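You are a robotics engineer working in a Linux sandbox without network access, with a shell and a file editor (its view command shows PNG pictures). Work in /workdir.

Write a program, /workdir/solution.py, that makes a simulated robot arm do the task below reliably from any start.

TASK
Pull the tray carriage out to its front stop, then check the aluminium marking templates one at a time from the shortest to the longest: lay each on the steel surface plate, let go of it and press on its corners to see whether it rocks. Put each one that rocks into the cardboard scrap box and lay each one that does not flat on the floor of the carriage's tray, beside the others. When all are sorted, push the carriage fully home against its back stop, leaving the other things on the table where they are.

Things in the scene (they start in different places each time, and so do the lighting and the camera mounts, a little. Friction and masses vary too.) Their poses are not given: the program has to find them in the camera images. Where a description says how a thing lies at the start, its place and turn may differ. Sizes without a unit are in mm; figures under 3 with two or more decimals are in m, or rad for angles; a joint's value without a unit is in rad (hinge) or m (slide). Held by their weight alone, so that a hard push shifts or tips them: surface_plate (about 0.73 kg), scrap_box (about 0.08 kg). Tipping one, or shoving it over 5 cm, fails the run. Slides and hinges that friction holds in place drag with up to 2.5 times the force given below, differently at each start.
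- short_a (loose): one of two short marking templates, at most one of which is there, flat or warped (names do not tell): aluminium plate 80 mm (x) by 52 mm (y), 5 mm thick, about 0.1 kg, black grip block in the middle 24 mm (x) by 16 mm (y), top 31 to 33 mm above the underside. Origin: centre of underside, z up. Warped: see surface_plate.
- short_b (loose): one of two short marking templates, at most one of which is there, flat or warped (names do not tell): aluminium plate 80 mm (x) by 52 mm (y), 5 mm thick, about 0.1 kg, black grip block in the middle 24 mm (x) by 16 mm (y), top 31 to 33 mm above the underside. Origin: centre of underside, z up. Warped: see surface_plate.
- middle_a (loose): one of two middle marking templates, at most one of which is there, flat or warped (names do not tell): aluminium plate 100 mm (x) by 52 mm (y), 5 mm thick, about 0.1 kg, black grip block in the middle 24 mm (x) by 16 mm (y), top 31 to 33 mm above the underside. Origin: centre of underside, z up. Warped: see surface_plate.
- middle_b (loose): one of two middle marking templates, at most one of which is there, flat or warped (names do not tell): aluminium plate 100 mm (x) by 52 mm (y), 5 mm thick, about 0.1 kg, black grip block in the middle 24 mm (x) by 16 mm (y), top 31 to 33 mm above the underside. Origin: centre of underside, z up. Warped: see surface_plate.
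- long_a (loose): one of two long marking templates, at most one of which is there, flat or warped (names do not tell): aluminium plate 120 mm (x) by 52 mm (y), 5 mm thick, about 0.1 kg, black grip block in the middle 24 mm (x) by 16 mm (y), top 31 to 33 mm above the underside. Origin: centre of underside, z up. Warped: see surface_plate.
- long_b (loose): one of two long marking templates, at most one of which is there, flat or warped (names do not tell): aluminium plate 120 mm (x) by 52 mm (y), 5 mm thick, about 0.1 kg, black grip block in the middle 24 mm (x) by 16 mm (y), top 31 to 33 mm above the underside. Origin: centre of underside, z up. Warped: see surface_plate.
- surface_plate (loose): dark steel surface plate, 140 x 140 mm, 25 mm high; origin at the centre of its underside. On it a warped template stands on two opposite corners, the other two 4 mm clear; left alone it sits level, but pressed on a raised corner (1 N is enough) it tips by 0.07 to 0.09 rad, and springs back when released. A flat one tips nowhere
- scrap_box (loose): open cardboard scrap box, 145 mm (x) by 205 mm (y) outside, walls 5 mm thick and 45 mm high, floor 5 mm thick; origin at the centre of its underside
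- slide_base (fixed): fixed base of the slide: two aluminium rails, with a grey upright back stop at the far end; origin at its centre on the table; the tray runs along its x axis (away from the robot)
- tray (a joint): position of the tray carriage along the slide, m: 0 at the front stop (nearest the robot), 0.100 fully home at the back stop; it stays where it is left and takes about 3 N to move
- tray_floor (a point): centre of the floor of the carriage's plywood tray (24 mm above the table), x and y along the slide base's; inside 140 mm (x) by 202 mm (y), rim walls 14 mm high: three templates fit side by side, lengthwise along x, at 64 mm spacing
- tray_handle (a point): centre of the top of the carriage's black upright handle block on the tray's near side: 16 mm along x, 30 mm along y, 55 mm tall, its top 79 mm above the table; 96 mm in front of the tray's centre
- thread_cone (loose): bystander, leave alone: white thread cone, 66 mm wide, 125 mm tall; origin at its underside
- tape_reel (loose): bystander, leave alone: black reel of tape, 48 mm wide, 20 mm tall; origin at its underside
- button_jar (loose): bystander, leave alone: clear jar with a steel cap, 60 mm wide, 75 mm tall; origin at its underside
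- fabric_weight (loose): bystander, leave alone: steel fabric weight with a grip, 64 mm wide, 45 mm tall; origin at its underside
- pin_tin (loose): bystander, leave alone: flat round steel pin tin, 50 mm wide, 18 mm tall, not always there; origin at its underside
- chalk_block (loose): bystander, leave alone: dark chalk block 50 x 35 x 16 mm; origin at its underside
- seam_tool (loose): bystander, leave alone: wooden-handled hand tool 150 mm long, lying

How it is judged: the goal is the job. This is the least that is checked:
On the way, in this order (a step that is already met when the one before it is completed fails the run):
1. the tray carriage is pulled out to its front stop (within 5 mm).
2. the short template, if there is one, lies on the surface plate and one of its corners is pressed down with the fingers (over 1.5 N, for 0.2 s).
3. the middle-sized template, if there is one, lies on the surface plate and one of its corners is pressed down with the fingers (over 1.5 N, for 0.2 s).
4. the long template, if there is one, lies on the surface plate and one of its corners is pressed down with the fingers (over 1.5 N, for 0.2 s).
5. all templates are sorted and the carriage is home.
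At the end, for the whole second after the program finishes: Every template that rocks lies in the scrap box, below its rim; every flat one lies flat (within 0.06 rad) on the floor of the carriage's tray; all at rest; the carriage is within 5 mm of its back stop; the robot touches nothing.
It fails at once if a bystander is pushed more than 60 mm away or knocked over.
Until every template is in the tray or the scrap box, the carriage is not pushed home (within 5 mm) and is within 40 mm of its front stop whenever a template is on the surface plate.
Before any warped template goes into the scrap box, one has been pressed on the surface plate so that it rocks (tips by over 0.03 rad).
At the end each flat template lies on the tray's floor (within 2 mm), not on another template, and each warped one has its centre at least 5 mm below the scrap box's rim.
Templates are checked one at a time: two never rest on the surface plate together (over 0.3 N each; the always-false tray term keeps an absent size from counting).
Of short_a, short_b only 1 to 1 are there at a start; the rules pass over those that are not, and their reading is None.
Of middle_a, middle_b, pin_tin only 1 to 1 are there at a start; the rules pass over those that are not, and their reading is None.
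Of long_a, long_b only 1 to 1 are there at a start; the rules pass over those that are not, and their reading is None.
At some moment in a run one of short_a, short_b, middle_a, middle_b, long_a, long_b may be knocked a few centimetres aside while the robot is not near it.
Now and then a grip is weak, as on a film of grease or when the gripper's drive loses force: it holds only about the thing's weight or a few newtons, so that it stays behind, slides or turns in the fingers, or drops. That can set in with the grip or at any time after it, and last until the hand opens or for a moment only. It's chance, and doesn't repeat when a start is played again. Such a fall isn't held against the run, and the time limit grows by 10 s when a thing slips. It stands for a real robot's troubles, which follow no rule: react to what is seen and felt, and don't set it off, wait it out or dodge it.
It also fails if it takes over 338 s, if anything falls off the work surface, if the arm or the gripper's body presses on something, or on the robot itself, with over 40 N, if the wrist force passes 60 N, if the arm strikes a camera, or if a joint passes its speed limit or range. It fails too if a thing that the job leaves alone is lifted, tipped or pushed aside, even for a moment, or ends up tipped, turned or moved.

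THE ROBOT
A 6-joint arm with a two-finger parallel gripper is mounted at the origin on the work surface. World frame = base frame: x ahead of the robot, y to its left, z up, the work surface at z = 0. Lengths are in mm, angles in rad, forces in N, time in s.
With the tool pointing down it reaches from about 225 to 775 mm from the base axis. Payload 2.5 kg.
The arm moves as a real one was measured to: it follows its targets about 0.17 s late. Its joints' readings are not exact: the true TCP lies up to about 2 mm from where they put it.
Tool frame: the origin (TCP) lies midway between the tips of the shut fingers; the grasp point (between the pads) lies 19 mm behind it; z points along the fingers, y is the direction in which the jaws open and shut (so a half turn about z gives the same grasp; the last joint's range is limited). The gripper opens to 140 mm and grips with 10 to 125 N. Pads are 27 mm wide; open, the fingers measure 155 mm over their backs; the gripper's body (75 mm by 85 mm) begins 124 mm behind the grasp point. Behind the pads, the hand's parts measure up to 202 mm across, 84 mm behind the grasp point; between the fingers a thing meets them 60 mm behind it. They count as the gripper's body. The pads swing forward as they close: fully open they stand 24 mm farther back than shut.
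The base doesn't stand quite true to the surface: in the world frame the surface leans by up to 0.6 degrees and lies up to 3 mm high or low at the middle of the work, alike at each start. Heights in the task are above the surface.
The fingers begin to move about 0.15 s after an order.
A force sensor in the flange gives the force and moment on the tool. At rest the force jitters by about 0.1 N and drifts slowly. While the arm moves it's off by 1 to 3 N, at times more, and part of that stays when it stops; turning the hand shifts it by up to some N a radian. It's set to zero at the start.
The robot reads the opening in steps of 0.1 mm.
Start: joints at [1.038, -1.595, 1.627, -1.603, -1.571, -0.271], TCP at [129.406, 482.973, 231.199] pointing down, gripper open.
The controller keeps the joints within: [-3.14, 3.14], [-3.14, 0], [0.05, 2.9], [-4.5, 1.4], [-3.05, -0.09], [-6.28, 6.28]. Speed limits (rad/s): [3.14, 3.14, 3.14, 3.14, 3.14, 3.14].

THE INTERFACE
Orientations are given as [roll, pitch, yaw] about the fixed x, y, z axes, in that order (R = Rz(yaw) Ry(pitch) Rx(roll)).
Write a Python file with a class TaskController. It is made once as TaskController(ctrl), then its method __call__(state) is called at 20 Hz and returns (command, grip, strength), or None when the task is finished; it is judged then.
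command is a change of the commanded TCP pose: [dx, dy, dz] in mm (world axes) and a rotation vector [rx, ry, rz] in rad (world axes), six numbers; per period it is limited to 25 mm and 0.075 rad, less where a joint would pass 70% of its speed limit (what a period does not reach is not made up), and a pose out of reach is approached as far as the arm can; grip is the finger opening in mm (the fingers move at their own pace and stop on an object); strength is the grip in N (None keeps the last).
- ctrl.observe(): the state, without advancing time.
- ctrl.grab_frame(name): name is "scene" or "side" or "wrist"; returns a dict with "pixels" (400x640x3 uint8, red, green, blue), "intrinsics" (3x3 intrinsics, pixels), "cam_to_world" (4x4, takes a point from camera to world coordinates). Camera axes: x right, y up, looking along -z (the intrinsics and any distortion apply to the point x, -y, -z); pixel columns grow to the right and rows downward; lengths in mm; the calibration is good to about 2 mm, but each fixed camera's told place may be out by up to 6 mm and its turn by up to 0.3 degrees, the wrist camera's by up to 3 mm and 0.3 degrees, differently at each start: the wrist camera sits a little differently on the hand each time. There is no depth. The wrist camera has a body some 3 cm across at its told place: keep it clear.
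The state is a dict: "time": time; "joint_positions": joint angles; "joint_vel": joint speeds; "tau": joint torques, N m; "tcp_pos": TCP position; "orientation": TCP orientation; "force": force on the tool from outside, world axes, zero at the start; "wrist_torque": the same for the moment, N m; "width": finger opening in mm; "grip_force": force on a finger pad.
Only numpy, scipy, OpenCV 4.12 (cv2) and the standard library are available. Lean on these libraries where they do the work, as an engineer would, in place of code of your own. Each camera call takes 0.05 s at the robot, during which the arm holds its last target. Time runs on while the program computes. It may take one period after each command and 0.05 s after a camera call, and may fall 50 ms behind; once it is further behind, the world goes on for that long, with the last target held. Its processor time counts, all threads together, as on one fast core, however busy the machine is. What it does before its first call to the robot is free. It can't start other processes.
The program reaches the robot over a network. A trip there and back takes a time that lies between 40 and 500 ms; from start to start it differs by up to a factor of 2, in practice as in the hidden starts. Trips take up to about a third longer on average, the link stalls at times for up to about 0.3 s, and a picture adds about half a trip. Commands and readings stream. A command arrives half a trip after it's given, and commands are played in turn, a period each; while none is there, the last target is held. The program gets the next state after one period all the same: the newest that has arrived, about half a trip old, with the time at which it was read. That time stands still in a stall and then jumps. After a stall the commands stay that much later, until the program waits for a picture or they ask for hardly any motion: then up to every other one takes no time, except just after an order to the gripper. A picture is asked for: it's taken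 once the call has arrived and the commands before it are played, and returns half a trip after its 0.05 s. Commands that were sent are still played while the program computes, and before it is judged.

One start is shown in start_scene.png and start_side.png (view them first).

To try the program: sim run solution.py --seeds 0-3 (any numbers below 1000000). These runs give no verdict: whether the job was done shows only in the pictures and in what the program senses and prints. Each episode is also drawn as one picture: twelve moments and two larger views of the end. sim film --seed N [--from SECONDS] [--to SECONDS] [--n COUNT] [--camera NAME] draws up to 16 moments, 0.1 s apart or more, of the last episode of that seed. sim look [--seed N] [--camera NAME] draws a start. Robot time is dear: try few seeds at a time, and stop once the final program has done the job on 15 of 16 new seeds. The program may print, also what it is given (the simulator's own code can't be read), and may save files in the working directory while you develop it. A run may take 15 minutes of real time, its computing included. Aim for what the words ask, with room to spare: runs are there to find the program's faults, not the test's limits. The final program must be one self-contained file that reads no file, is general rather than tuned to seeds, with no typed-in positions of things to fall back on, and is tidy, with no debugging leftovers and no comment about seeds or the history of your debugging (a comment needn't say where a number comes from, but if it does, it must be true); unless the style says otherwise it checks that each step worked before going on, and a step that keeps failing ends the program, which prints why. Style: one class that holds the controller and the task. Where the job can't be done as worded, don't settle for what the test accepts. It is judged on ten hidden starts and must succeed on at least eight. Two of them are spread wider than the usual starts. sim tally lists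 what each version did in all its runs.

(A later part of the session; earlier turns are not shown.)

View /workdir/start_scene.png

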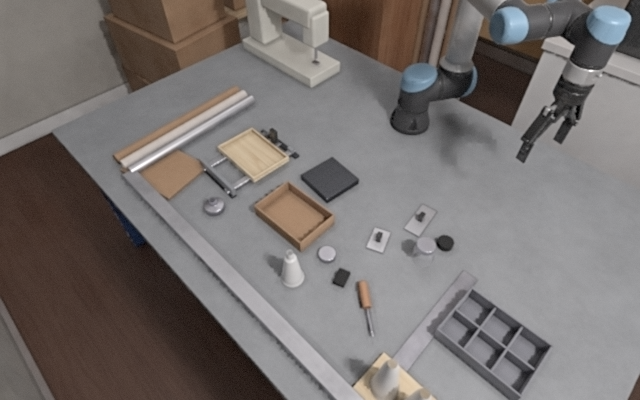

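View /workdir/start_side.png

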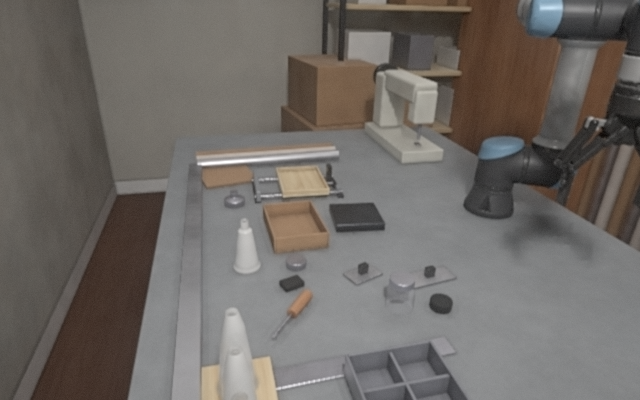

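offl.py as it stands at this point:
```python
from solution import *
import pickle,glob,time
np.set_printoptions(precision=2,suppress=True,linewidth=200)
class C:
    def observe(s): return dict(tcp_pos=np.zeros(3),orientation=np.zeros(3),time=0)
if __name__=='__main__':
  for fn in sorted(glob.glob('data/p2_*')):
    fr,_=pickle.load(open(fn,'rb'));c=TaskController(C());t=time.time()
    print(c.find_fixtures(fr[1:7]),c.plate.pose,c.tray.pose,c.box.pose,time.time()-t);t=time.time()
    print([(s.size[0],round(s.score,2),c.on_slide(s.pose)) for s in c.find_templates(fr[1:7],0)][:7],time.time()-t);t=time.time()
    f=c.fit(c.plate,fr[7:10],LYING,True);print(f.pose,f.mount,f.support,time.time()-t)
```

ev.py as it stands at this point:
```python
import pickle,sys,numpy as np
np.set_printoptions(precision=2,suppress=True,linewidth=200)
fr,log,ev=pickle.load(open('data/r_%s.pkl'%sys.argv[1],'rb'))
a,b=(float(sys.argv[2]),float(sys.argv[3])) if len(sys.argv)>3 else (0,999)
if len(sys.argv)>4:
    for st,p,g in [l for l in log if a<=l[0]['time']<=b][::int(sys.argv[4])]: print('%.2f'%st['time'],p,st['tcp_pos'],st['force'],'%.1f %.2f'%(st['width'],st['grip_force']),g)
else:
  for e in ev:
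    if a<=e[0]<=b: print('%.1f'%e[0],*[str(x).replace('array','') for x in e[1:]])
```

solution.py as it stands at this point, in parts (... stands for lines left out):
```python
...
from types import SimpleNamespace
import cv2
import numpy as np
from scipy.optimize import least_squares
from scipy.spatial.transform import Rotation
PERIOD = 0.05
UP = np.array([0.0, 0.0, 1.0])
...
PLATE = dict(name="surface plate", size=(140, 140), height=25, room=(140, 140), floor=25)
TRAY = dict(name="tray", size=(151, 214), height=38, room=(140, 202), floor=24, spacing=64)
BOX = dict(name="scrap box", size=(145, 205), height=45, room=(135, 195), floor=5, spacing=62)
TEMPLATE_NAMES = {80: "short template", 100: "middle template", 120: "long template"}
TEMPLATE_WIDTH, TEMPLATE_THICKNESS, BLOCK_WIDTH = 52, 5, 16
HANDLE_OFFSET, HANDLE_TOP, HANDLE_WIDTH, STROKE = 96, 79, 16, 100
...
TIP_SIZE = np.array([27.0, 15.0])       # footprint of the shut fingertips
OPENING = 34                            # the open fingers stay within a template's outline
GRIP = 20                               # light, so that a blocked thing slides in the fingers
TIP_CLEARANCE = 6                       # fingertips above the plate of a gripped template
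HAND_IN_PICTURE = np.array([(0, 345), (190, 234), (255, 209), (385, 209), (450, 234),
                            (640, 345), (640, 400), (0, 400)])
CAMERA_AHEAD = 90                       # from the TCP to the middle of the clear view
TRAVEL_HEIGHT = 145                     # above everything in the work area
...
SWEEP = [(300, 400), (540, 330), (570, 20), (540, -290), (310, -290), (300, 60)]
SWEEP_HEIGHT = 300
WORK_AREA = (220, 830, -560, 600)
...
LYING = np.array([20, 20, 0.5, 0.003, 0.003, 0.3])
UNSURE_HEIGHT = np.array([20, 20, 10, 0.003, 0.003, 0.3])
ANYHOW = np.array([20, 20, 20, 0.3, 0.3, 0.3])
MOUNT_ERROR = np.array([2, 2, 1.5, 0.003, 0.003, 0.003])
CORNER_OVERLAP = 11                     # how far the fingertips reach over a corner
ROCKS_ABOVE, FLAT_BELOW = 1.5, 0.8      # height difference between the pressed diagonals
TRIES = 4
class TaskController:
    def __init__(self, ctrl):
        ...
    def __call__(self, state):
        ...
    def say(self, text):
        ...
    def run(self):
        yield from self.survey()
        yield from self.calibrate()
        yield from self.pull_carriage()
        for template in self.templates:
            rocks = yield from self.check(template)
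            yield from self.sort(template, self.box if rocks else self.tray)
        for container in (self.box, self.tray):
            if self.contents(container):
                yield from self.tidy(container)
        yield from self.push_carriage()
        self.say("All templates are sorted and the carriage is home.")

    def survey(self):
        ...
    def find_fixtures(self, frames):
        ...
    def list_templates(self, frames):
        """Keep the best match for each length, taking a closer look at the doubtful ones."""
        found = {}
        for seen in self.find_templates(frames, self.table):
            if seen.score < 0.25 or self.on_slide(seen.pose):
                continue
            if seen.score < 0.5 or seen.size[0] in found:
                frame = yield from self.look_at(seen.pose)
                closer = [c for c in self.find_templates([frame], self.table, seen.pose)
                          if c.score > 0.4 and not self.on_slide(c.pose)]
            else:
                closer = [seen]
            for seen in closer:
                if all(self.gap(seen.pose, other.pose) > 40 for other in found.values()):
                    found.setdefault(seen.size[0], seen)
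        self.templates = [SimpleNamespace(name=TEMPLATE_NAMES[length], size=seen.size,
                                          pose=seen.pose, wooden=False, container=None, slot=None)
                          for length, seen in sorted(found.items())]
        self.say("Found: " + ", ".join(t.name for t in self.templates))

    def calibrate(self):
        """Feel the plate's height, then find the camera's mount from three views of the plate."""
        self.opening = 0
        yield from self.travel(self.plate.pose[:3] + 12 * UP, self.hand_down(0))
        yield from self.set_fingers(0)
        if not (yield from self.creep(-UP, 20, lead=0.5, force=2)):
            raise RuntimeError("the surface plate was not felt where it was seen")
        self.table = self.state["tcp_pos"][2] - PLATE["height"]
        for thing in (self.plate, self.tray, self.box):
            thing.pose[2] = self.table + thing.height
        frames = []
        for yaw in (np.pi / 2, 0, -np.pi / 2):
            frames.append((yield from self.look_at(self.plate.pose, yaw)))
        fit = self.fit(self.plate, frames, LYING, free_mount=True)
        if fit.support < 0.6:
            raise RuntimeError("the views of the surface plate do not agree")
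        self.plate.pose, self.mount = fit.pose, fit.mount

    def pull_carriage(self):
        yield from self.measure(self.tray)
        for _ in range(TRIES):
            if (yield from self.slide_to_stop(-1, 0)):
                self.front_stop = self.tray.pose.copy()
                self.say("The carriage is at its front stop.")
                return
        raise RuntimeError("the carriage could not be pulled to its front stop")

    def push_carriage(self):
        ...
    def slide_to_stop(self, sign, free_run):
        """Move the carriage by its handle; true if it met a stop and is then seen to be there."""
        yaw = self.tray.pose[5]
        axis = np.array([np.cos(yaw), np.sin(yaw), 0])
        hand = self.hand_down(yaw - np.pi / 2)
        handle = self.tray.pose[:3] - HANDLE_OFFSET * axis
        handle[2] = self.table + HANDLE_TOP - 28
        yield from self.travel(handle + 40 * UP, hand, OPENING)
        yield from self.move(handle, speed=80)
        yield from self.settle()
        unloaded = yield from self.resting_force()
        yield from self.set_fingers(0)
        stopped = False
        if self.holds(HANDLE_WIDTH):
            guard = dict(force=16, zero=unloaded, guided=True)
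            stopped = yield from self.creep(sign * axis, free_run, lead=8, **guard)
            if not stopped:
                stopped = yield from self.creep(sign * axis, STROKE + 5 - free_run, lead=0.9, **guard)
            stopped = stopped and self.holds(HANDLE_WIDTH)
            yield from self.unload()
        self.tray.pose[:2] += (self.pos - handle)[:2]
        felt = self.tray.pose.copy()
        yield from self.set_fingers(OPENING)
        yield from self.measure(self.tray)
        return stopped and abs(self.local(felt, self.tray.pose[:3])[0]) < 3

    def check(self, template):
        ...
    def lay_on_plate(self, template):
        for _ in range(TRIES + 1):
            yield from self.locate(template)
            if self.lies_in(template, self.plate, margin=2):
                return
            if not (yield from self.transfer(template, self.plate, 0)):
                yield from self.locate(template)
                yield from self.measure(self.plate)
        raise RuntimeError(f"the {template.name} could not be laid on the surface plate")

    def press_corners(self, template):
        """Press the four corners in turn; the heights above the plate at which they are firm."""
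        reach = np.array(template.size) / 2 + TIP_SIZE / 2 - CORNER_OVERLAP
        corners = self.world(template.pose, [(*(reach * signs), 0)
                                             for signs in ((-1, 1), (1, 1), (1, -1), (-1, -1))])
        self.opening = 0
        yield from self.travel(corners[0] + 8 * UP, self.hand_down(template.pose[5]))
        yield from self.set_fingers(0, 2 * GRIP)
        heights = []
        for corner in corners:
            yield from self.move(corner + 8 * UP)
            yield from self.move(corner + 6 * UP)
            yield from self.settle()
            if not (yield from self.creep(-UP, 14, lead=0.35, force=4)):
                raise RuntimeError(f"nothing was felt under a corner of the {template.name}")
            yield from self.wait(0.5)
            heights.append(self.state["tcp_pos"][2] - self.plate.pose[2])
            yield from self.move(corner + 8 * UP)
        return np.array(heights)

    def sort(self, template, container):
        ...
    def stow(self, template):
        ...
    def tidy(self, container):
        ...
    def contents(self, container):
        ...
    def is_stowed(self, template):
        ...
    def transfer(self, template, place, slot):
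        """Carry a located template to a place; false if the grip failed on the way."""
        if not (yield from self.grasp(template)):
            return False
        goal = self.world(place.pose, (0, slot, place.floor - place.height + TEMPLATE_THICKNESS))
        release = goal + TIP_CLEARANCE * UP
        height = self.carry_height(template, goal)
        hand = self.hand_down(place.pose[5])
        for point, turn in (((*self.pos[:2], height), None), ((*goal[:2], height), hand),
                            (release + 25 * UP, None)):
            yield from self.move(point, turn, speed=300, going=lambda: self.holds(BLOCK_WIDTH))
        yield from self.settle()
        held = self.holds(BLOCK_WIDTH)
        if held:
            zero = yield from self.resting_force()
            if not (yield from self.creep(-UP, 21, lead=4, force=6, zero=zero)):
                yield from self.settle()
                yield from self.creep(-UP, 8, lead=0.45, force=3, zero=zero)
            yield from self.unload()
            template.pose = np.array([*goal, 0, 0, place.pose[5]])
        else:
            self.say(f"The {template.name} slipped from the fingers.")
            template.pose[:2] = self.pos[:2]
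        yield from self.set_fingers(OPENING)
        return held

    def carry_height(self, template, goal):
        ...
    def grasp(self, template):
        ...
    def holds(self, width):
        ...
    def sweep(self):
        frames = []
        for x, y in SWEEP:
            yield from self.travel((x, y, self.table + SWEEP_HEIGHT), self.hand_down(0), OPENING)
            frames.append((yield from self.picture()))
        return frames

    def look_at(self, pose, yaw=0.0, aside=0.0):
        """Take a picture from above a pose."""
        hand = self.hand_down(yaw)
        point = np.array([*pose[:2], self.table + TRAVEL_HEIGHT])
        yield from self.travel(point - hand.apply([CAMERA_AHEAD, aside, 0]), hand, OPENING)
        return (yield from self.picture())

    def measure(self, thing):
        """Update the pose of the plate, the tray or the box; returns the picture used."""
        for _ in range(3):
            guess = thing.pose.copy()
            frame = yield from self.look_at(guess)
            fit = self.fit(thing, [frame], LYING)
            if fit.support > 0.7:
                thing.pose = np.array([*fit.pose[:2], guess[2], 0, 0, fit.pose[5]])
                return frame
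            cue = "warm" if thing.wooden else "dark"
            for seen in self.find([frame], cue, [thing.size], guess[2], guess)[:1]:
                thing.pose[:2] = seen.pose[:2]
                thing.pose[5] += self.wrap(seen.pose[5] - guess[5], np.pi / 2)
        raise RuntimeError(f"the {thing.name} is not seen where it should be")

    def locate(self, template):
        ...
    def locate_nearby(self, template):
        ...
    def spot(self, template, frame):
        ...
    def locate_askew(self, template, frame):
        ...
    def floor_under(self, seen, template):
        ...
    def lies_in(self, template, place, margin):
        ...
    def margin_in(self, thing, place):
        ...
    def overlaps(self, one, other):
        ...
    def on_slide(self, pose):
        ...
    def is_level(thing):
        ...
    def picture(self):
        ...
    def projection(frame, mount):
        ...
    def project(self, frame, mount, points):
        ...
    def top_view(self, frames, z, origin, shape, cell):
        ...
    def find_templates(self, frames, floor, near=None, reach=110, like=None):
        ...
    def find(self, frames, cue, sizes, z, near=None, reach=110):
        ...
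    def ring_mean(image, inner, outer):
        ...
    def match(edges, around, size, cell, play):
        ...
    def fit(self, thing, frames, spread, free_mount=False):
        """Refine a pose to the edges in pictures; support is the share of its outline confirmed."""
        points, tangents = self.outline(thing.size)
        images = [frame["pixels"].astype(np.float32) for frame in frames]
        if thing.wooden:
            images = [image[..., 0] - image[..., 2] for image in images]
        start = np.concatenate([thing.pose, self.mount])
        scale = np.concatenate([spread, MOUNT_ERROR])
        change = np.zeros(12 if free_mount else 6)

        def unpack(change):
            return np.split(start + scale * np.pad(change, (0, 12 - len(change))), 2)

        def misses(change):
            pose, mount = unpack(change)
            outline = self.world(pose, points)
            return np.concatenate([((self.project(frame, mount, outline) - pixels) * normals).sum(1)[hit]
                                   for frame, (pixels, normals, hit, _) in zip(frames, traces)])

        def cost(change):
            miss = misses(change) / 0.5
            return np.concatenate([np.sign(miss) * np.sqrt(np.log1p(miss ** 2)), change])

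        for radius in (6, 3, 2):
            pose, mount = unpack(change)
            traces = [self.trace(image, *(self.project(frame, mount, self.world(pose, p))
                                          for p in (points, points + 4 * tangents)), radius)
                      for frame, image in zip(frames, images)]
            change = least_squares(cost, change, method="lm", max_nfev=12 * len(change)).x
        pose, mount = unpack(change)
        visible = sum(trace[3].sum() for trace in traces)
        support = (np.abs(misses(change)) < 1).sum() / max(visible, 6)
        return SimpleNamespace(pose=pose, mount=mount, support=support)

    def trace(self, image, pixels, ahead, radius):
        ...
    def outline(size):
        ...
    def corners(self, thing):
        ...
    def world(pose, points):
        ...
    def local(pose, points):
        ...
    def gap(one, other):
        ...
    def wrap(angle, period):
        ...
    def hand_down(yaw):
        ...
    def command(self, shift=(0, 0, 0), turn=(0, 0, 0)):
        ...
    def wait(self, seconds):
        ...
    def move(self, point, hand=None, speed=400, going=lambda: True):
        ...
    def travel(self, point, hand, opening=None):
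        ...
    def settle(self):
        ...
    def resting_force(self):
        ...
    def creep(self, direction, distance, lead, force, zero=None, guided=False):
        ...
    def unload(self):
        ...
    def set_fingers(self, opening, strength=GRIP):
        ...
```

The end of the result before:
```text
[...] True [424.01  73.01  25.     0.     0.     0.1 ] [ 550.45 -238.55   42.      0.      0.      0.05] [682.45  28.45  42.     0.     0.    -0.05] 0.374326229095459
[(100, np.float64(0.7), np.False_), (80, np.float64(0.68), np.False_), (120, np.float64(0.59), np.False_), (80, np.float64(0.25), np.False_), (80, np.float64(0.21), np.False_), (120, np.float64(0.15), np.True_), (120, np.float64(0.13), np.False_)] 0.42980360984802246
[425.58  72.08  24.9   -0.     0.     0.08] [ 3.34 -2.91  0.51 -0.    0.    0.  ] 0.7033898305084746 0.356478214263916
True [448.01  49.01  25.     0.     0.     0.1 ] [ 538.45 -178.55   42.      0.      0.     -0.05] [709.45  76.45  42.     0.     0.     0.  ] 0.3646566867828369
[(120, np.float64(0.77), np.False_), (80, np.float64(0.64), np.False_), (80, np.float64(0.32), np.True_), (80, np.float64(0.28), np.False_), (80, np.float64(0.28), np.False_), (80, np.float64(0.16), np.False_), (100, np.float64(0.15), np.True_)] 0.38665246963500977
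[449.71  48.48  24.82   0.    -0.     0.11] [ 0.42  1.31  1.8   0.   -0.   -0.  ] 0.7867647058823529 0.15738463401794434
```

```bash
cd /workdir; python3 - <<'E'
s=open('solution.py').read()
s=s.replace("for radius in (6, 3, 2):","for radius in (6, 3, 2) if min(thing.size) == TEMPLATE_WIDTH else (12, 6, 3, 2):")
s=s.replace("if seen.score < 0.25 or self.on_slide(seen.pose):","if len(found) == len(TEMPLATE_NAMES) or seen.score < 0.25 or self.on_slide(seen.pose):")
open('solution.py','w').write(s)
E
python3 offl.py | grep -v -e True -e False; cat solution.py devtail.py > dev.py; sim run dev.py --seeds 0
```

```text
[414.87  76.25  24.41  -0.     0.     0.17] [0.8  0.77 5.52 0.01 0.01 0.  ] 0.8823529411764706 0.8907229900360107
[433.43 -25.8   24.73  -0.    -0.    -0.13] [ 2.15  1.44  2.66  0.   -0.   -0.  ] 0.9090909090909091 0.16817569732666016
[405.14 117.97  24.56   0.    -0.     0.08] [ 0.71 -0.83  3.95  0.   -0.   -0.  ] 0.9787234042553191 0.21056437492370605
[417.5  -72.28  24.97  -0.     0.     0.01] [-0.5   0.9   0.36 -0.    0.    0.  ] 0.9230769230769231 0.1881551742553711
[426.01  73.16  25.04  -0.     0.     0.08] [ 1.96 -1.62 -0.58 -0.    0.    0.  ] 0.6410256410256411 0.6552152633666992
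[449.72  48.46  24.82  -0.    -0.     0.11] [ 0.42  1.38  1.85  0.   -0.   -0.  ] 0.7794117647058824 0.21378421783447266
seed 0: ran (83.95 s, 0.43 s of it while the program computed)
  peaks (forces smoothed over 0.04 s; joint_speed as a share of its limit): {'wrist_N': 6.86, 'joint_speed': 0.59}
  printed:
    tag 111553
    [  11.4] Found: short template, middle template, long template
    [  82.5] Stopped: a guarded move made no headway
seed 0 drawn, picture: /workdir/pics/film_14_0.png
1 run
```

```bash
cd /workdir; python3 ev.py 111553; python3 ev.py 111553 33 42 4; python3 ev.py 111553 80 83 20
```

View /workdir/pics/film_14_0.png

```text
11.4 find dark [(140, 0.68, ([481.01,  46.01,  -1.57])), (140, 0.34, ([562.01, 592.01,  -1.47])), (140, 0.33, ([ 475.01, -220.99,   -0.21]))]
11.4 find warm [(145, 0.82, ([694.45,  19.45,   0.  ])), (145, 0.8, ([ 571.45, -244.55,   -0.1 ])), (145, 0.12, ([ 751.45, -391.55,    0.26]))]
11.4 find block [(120, 0.83, ([525.61, 309.61,   0.  ])), (100, 0.79, ([535.61, 207.61,  -0.1 ])), (80, 0.77, ([559.61, 423.61,  -0.31])), (80, 0.34, ([419.61, 363.61,  -1.52])), (80, 0.25, ([689.61, 273.61,   0.37])), (80, 0.22, ([ 805.61, -268.39,   -0.94]))]
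14.3 creep 0.5 True 7.0 10.6 [481.01  46.01  26.4 ]
29.9 fit (140, 140) 3 0.5 [481.01  46.01  26.4    0.     0.     0.  ] [486.76  43.44  26.     0.    -0.     0.02] 0.8 [0.33 1.32 3.85 0.   0.   0.  ]
32.6 fit (151, 214) 1 0.5 [ 571.45 -244.55   39.4     0.      0.     -0.1 ] [ 572.82 -246.93   41.19   -0.     -0.     -0.08] 1.0 
37.5 creep 8 False 0.0 -0.16 [ 477.28 -239.28   52.52]
33.03 [ 481.18 -244.21  146.4 ] [ 481.44 -244.52  146.4 ] [ 3.9  -4.52 -0.02] 34.1 0.00 34
33.23 [ 480.74 -243.68  146.4 ] [ 481.29 -244.34  146.4 ] [ 4.64 -4.62  0.26] 34.1 0.00 34
33.42 [ 480.18 -242.99  146.4 ] [ 480.97 -243.96  146.4 ] [ 4.15 -5.33  0.48] 34.1 0.00 34
33.63 [ 479.54 -242.21  146.4 ] [ 480.45 -243.34  146.4 ] [ 4.55 -6.14 -0.24] 34.1 0.00 34
33.83 [ 478.88 -241.4   146.4 ] [ 479.85 -242.59  146.41] [ 4.54 -7.82 -0.04] 34.1 0.00 34
34.03 [ 478.25 -240.63  146.4 ] [ 479.2  -241.8   146.42] [ 2.45 -9.    0.71] 34.1 0.00 34
34.23 [ 477.71 -239.98  146.4 ] [ 478.55 -241.    146.4 ] [ 1.99 -9.91 -0.22] 34.1 0.00 34
34.42 [ 477.32 -239.5   146.4 ] [ 477.99 -240.32  146.4 ] [  0.51 -10.69  -0.14] 34.1 0.00 34
34.63 [ 477.14 -239.27  146.4 ] [ 477.52 -239.73  146.4 ] [ -0.34 -10.02  -0.01] 34.1 0.00 34
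34.83 [ 477.13 -239.26  134.74] [ 477.22 -239.38  146.4 ] [ -0.41 -10.03   0.46] 34.1 0.00 34
35.03 [ 477.13 -239.26  104.06] [ 477.3  -239.41  142.69] [ -0.88 -10.11   0.52] 34.1 0.00 34
35.23 [ 477.13 -239.26   92.4 ] [ 477.34 -239.44  119.68] [ -0.58 -10.2    0.88] 34.1 0.00 34
35.42 [ 477.13 -239.26   92.4 ] [ 477.03 -239.17   97.87] [ -1.09 -10.98  -0.65] 34.1 0.00 34
35.63 [ 477.13 -239.26   92.4 ] [ 477.09 -239.23   92.87] [ -1.13 -10.53   0.25] 34.1 0.00 34
35.83 [ 477.13 -239.26   85.38] [ 477.11 -239.25   92.43] [ -1.23 -10.1    0.36] 34.1 0.00 34
36.02 [ 477.13 -239.26   70.4 ] [ 477.2  -239.32   89.93] [ -1.22 -10.79   1.7 ] 34.1 0.00 34
36.23 [ 477.13 -239.26   56.56] [ 477.21 -239.33   78.33] [ -1.4  -10.12  -0.26] 34.1 0.00 34
36.42 [ 477.13 -239.26   52.4 ] [ 477.14 -239.28   64.24] [ -1.82 -10.05   0.  ] 34.1 0.00 34
36.62 [ 477.13 -239.26   52.4 ] [ 477.07 -239.22   54.52] [ -1.55 -10.09  -0.36] 34.1 0.00 34
36.83 [ 477.13 -239.26   52.4 ] [ 477.1  -239.23   52.58] [-0.92 -9.86  0.49] 34.1 0.00 34
37.03 [ 477.13 -239.26   52.4 ] [ 477.12 -239.25   52.41] [ -1.01 -10.15   0.1 ] 34.1 0.00 0
37.23 [ 477.13 -239.26   52.4 ] [ 477.13 -239.26   52.41] [-1.29 -9.8   0.56] 34.1 0.00 0
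37.43 [ 477.13 -239.26   52.4 ] [ 477.27 -239.28   52.51] [ 0.65 -9.88  1.75] 15.1 23.15 0
37.63 [ 476.45 -239.21   52.4 ] [ 477.27 -239.27   52.52] [  0.93 -10.13   1.67] 15.1 23.14 0
37.83 [ 476.28 -239.19   52.4 ] [ 477.17 -239.32   52.52] [  4.17 -11.23  -1.45] 15.1 22.70 0
38.02 [ 476.   -239.17   52.4 ] [ 476.89 -239.3    52.52] [  4.58 -11.48  -1.9 ] 15.1 22.66 0
38.23 [ 475.75 -239.15   52.4 ] [ 476.64 -239.28   52.53] [  4.95 -11.84  -1.94] 15.1 22.66 0
38.42 [ 475.5  -239.13   52.4 ] [ 476.39 -239.26   52.52] [  5.31 -11.4   -1.71] 15.1 22.67 0
38.62 [ 475.25 -239.11   52.4 ] [ 476.14 -239.23   52.52] [  5.17 -12.08  -2.26] 15.1 22.67 0
38.83 [ 475.   -239.09   52.4 ] [ 475.89 -239.22   52.52] [  5.21 -11.74  -1.91] 15.1 22.67 0
39.03 [ 474.73 -239.07   52.4 ] [ 475.63 -239.19   52.53] [  5.28 -11.73  -2.21] 15.1 22.67 0
39.23 [ 474.48 -239.05   52.4 ] [ 475.37 -239.18   52.53] [  4.92 -11.14  -2.19] 15.1 22.67 0
39.43 [ 474.22 -239.03   52.4 ] [ 475.12 -239.15   52.53] [  5.39 -11.7   -1.94] 15.1 22.68 0
39.62 [ 473.98 -239.01   52.4 ] [ 474.88 -239.14   52.54] [  5.5  -11.27  -2.08] 15.1 22.68 0
39.83 [ 473.73 -238.99   52.4 ] [ 474.62 -239.12   52.53] [  5.55 -11.23  -2.1 ] 15.1 22.68 0
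40.03 [ 473.47 -238.97   52.4 ] [ 474.36 -239.1    52.53] [  5.26 -11.02  -2.23] 15.1 22.68 0
40.23 [ 473.22 -238.95   52.4 ] [ 474.12 -239.09   52.54] [  5.48 -11.31  -2.05] 15.1 22.68 0
40.43 [ 472.98 -238.93   52.4 ] [ 473.87 -239.06   52.54] [  5.2  -11.46  -1.72] 15.1 22.68 0
40.63 [ 472.74 -238.91   52.4 ] [ 473.63 -239.04   52.56] [  4.96 -11.07  -1.7 ] 15.1 22.69 0
40.83 [ 472.48 -238.89   52.4 ] [ 473.37 -239.03   52.55] [  5.21 -11.    -2.22] 15.1 22.69 0
41.03 [ 472.23 -238.87   52.4 ] [ 473.12 -239.     52.53] [  4.84 -11.09  -1.75] 15.1 22.69 0
41.23 [ 471.99 -238.85   52.4 ] [ 472.88 -238.99   52.55] [  5.17 -11.52  -2.02] 15.1 22.69 0
41.43 [ 471.74 -238.83   52.4 ] [ 472.63 -238.97   52.55] [  5.42 -11.18  -2.2 ] 15.1 22.70 0
41.63 [ 471.5  -238.81   52.4 ] [ 472.39 -238.94   52.55] [  5.21 -10.77  -2.19] 15.1 22.70 0
41.83 [ 471.25 -238.79   52.4 ] [ 472.14 -238.94   52.55] [  5.35 -11.24  -1.81] 15.1 22.70 0
80.03 [ 437.37 -236.08   52.4 ] [ 438.25 -236.28   52.77] [  5.03 -11.28   1.45] 15.1 23.04 0
81.03 [ 436.74 -236.03   52.4 ] [ 437.63 -236.24   52.79] [  5.47 -10.69   1.53] 15.1 23.05 0
82.03 [ 436.12 -235.98   52.4 ] [ 437.   -236.19   52.79] [  5.01 -10.96   1.33] 15.1 23.06 0
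```

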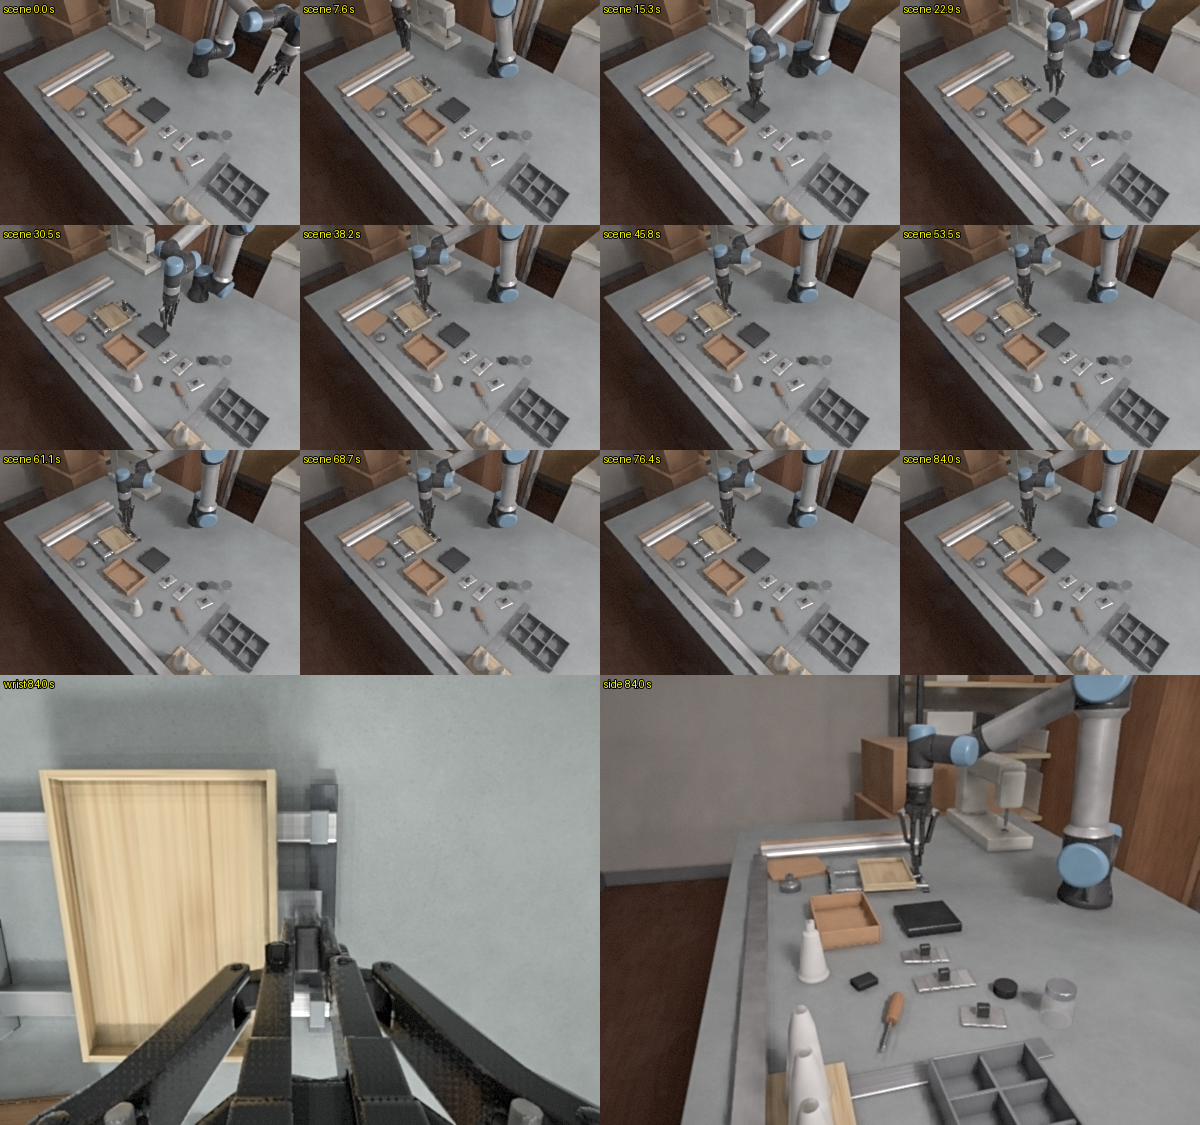

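```bash
cd /workdir; cat > z.py <<'E'
from offl import *
fr,log,ev=pickle.load(open('data/r_111553.pkl','rb'))
c=TaskController(C())
e=[e for e in ev if e[1]=='fit'][0]
th=SimpleNamespace(pose=e[6],size=(140,140),wooden=False)
out=[]
for f in fr[6:9]:
    uv=c.project(f,e[8],c.corners(th));o=(uv.mean(0)-80).astype(int)
    im=cv2.resize(f['pixels'][o[1]:o[1]+160,o[0]:o[0]+160,::-1],None,fx=4,fy=4,interpolation=cv2.INTER_CUBIC)
    for p in uv: cv2.circle(im,tuple(((p-o+.5)*4).astype(int)),2,(0,0,255),-1)
    out.append(im)
    m=uv.mean(0).astype(int);g=f['pixels'].mean(2)
    print(g[m[1]-2:m[1]+3,m[0]-72:m[0]-55].mean(0).round(),g[m[1]-2:m[1]+3,m[0]+55:m[0]+72].mean(0).round(),g[m[1]-72:m[1]-55,m[0]-2:m[0]+3].mean(1).round(),g[m[1]+55:m[1]+72,m[0]-2:m[0]+3].mean(1).round(),sep='\n')
    r=c.fit(th,[f],UNSURE_HEIGHT);print(r.pose,r.support)
cv2.imwrite('m.png',np.hstack(out))
E
python3 z.py
```

View /workdir/m.png

```text
[164. 162. 161. 161. 159. 138.  96.  83.  96. 100. 101. 100. 101. 102. 100. 101. 102.]
[ 92.  94.  93.  91.  93.  92.  92.  93.  93.  91.  89.  82.  85. 121. 153. 160. 159.]
[159. 158. 157. 146. 138. 164. 126.  99. 103. 104. 104. 103. 101. 102. 107. 103. 101.]
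[ 99. 103. 104. 101.  98. 101. 103. 103. 103. 101. 105. 105. 105. 103.  88.  77.  80.]
[486.48  40.43  22.27  -0.    -0.     0.02] 0.8035714285714286
[159. 156. 155. 154. 150. 136. 120. 110.  99.  96.  96.  97.  94.  95.  96.  98.  96.]
[100. 100. 100. 103. 102. 100. 100. 101. 102. 101. 104.  96.  84.  87. 100. 101. 100.]
[157. 153. 124.  81.  75.  82.  83.  85.  87.  85.  86.  87.  87.  85.  87.  88.  87.]
[ 97.  96.  96.  95.  96.  95.  94.  94.  94.  95.  94.  94.  95.  87.  65.  88. 141.]
[483.79  43.93  23.02   0.    -0.     0.02] 0.8214285714285714
[168. 163. 160. 159. 154. 128.  88.  79.  88.  92.  93.  93.  93.  92.  94.  94.  95.]
[101. 102. 101. 103. 101. 101. 100. 100. 100.  99.  98.  85.  77. 115. 153. 164. 162.]
[ 94.  93.  89.  80.  76.  99. 108. 106. 105. 106. 105. 103. 105. 106. 107. 107. 103.]
[ 99.  99.  95.  98.  94.  93.  92.  92.  91.  94.  94.  94.  93. 105. 122. 120. 148.]
[486.99  46.12  21.62   0.    -0.     0.02] 0.75
```

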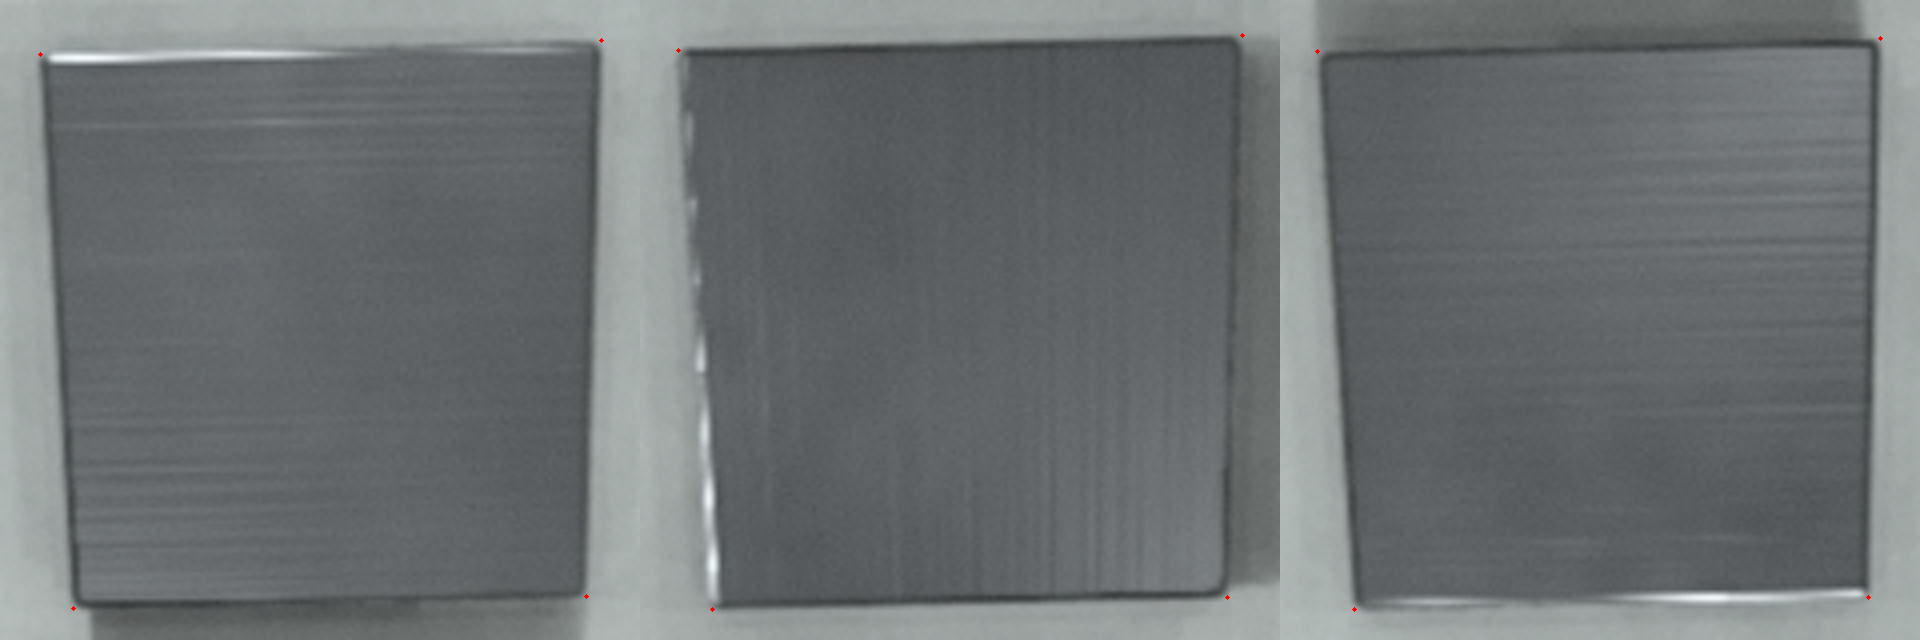

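```bash
cd /workdir; python3 ev.py 111553 20.5 22.6 1; python3 - <<'E'
s=open('solution.py').read()
a=s.index("    def calibrate(self):");b=s.index("    def pull_carriage")
s=s[:a]+'''    def calibrate(self):
        """Feel the plate's height, then find the camera's mount from two turned views of the tray."""
        self.opening = 0
        yield from self.travel(self.plate.pose[:3] + 8 * UP, self.hand_down(0))
        yield from self.set_fingers(0)
        if not (yield from self.creep(-UP, 16, lead=0.7, force=2.5)):
            raise RuntimeError("the surface plate was not felt where it was seen")
        self.table = self.state["tcp_pos"][2] - PLATE["height"]
        for thing in (self.plate, self.tray, self.box):
            thing.pose[2] = self.table + thing.height
        frames = [(yield from self.measure(self.tray)),
                  (yield from self.look_at(self.tray.pose, -np.pi / 2, height=200))]
        fit = self.fit(self.tray, frames, UNSURE_HEIGHT, free_mount=True)
        if fit.support < 0.7:
            raise RuntimeError("the views of the tray do not agree")
        self.mount = fit.mount
        self.tray.pose[[0, 1, 5]] = fit.pose[[0, 1, 5]]

'''+s[b:]
s=s.replace('''    def pull_carriage(self):
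        yield from self.measure(self.tray)
''','''    def pull_carriage(self):
''')
s=s.replace("def look_at(self, pose, yaw=0.0, aside=0.0):","def look_at(self, pose, yaw=0.0, aside=0.0, height=TRAVEL_HEIGHT):")
s=s.replace("point = np.array([*pose[:2], self.table + TRAVEL_HEIGHT])","point = np.array([*pose[:2], self.table + height])")
s=s.replace("STROKE + 5 - free_run, lead=0.9","STROKE + 5 - free_run, lead=2.5")
s=s.replace("if fit.support > 0.7:\n                thing.pose","if fit.support > 0.55:\n                thing.pose")
s=s.replace("lead=0.35, force=4","lead=0.6, force=4").replace("lead=0.45, force=3","lead=0.7, force=3")
s=s.replace('''            if not (yield from self.transfer(template, self.plate, 0)):''','''            if not (yield from self.transfer(template, self.plate, 0)):''')
s=s.replace('''        yield from self.pull_carriage()
        for template''','''        yield from self.pull_carriage()
        yield from self.measure(self.plate)
        for template''')
open('solution.py','w').write(s)
E
cat solution.py devtail.py > dev.py; sim run dev.py --seeds 0;  python3 ev.py 111553
```

```text
20.50 [481.01  46.01  27.31] [481.    46.    27.81] [ 4.6  -4.63  0.18] 0.0 0.00 0
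20.55 [481.01  46.01  27.22] [480.99  46.02  27.72] [ 4.14 -4.66  0.06] 0.0 0.00 0
20.60 [481.01  46.01  27.15] [480.99  46.01  27.65] [ 4.56 -4.75  0.36] 0.0 0.00 0
20.65 [481.01  46.01  27.07] [481.01  46.01  27.57] [ 4.4  -4.44  0.36] 0.0 0.00 0
20.70 [481.01  46.01  27.  ] [481.01  46.01  27.5 ] [ 4.38 -4.45  0.1 ] 0.0 0.00 0
20.74 [481.01  46.01  26.93] [481.01  46.01  27.43] [ 4.08 -4.66 -0.02] 0.0 0.00 0
20.80 [481.01  46.01  26.83] [481.    46.    27.33] [ 4.49 -4.7   0.25] 0.0 0.00 0
20.85 [481.01  46.01  26.74] [481.    46.02  27.24] [ 4.16 -4.76  0.54] 0.0 0.00 0
20.89 [481.01  46.01  26.68] [481.    46.01  27.18] [ 4.23 -4.94  0.26] 0.0 0.00 0
20.95 [481.01  46.01  26.59] [481.    46.02  27.09] [ 4.33 -4.31  0.46] 0.0 0.00 0
21.00 [481.01  46.01  26.52] [481.01  46.02  27.02] [ 3.99 -4.7   0.41] 0.0 0.00 0
21.05 [481.01  46.01  26.42] [480.99  46.02  26.92] [ 4.2  -4.62  0.43] 0.0 0.00 0
21.10 [481.01  46.01  26.35] [481.    46.    26.85] [ 4.04 -4.38  0.61] 0.0 0.00 0
21.14 [481.01  46.01  26.28] [481.    46.01  26.78] [ 4.   -4.48  0.57] 0.0 0.00 0
21.20 [481.01  46.01  26.2 ] [481.    46.01  26.7 ] [ 4.21 -4.33  0.42] 0.0 0.00 0
21.25 [481.01  46.01  26.11] [481.    46.02  26.61] [ 4.29 -4.58  0.13] 0.0 0.00 0
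21.30 [481.01  46.01  26.04] [481.01  46.01  26.54] [ 4.25 -4.12  0.25] 0.0 0.00 0
21.34 [481.01  46.01  25.96] [481.    46.    26.46] [ 4.21 -4.67  0.54] 0.0 0.11 0
21.40 [481.01  46.01  27.71] [481.01  46.01  26.4 ] [ 3.38 -4.07  3.05] 0.0 1.27 0
21.45 [481.01  46.01  32.63] [481.02  46.    26.38] [ 2.83 -4.34  4.7 ] 0.0 2.11 0
21.50 [481.01  46.01  40.18] [481.03  46.    26.36] [ 1.6  -4.13  6.16] 0.0 2.94 0
21.55 [481.01  46.01  49.83] [481.04  46.    26.36] [ 0.79 -3.75  7.3 ] 0.0 3.49 0
21.59 [481.01  46.01  61.07] [480.97  46.01  26.47] [ 3.94 -4.7   0.2 ] 0.0 0.20 0
21.65 [481.01  46.01  73.36] [480.83  46.04  27.6 ] [ 4.19 -3.75 -0.91] 0.0 0.00 0
21.70 [481.01  46.01  86.18] [480.73  46.04  30.46] [ 3.64 -4.84 -1.5 ] 0.0 0.00 0
21.75 [481.01  46.01  99.  ] [480.74  46.05  35.43] [ 4.14 -3.13 -1.65] 0.0 0.00 0
21.80 [481.01  46.01 111.29] [480.81  46.03  42.42] [ 4.28 -4.34 -1.33] 0.0 0.00 0
21.84 [481.01  46.01 122.52] [480.95  46.01  49.69] [ 4.95 -4.25 -0.76] 0.0 0.00 0
21.89 [481.01  46.01 132.18] [481.14  45.96  59.81] [ 4.07 -5.23 -1.38] 0.0 0.00 0
21.95 [481.01  46.01 139.73] [481.37  45.93  72.97] [ 4.1  -4.15 -0.71] 0.0 0.00 0
22.00 [481.01  46.01 144.64] [481.55  45.91  84.89] [ 3.67 -4.11  0.34] 0.0 0.00 0
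22.05 [481.01  46.01 146.4 ] [481.68  45.88  96.89] [ 3.78 -4.68  0.17] 0.0 0.00 0
22.09 [481.01  45.81 146.4 ] [481.74  45.87 106.55] [ 4.13 -5.    0.45] 0.0 0.00 34
22.14 [481.01  45.24 146.4 ] [481.78  45.88 117.32] [ 4.81 -4.29  0.22] 0.0 0.00 34
22.15 [481.01  44.33 146.4 ] [481.78  45.87 118.99] [ 3.91 -4.29 -0.27] 0.0 0.00 34
22.15 [481.01  43.08 146.4 ] [481.78  45.87 118.99] [ 3.91 -4.29 -0.27] 0.0 0.00 34
22.15 [481.01  41.52 146.4 ] [481.78  45.87 118.99] [ 3.91 -4.29 -0.27] 0.0 0.00 34
22.35 [481.01  39.67 146.4 ] [481.45  45.82 142.76] [ 4.01 -3.81  0.06] 0.0 0.00 34
22.40 [481.01  37.56 146.4 ] [481.29  45.82 144.4 ] [ 3.89 -4.17  0.03] 9.9 0.00 34
22.45 [481.01  35.2  146.4 ] [481.18  45.81 145.29] [ 4.24 -4.23 -0.08] 22.3 0.00 34
22.50 [481.01  32.62 146.4 ] [481.1   45.72 145.79] [ 4.25 -4.23 -0.29] 33.0 0.00 34
22.55 [481.01  29.84 146.4 ] [481.06  45.42 146.06] [ 4.   -4.42 -0.92] 33.9 0.00 34
22.60 [481.01  26.87 146.4 ] [481.03  44.83 146.22] [ 3.61 -3.93 -0.13] 34.1 0.00 34
seed 0: stopped at 98.80 s: the force at the wrist passed 60 N (98.8 s, 1.97 s of it while the program computed)
  peaks (forces smoothed over 0.04 s; joint_speed as a share of its limit): {'wrist_N': 66.53, 'joint_speed': 0.45}
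  printed:
    tag 111553
    [  11.4] Found: short template, middle template, long template
    [  42.9] The carriage is at its front stop.
    [  85.1] short template: pressed corners at [5.  4.5 4.5 5.1] mm
seed 0 drawn, picture: /workdir/pics/film_15_0.png
1 run
11.4 find dark [(140, 0.68, ([481.01,  46.01,  -1.57])), (140, 0.34, ([562.01, 592.01,  -1.47])), (140, 0.33, ([ 475.01, -220.99,   -0.21]))]
11.4 find warm [(145, 0.82, ([694.45,  19.45,   0.  ])), (145, 0.8, ([ 571.45, -244.55,   -0.1 ])), (145, 0.12, ([ 751.45, -391.55,    0.26]))]
11.4 find block [(120, 0.83, ([525.61, 309.61,   0.  ])), (100, 0.79, ([535.61, 207.61,  -0.1 ])), (80, 0.77, ([559.61, 423.61,  -0.31])), (80, 0.34, ([419.61, 363.61,  -1.52])), (80, 0.25, ([689.61, 273.61,   0.37])), (80, 0.22, ([ 805.61, -268.39,   -0.94]))]
14.3 creep 0.5 True 7.0 10.6 [481.01  46.01  26.4 ]
29.9 fit (140, 140) 3 0.5 [481.01  46.01  26.4    0.     0.     0.  ] [486.76  43.44  26.     0.    -0.     0.02] 0.8 [0.33 1.32 3.85 0.   0.   0.  ]
32.6 fit (151, 214) 1 0.5 [ 571.45 -244.55   39.4     0.      0.     -0.1 ] [ 572.82 -246.93   41.19   -0.     -0.     -0.08] 1.0 
37.5 creep 8 False 0.0 -0.16 [ 477.28 -239.28   52.52]
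```

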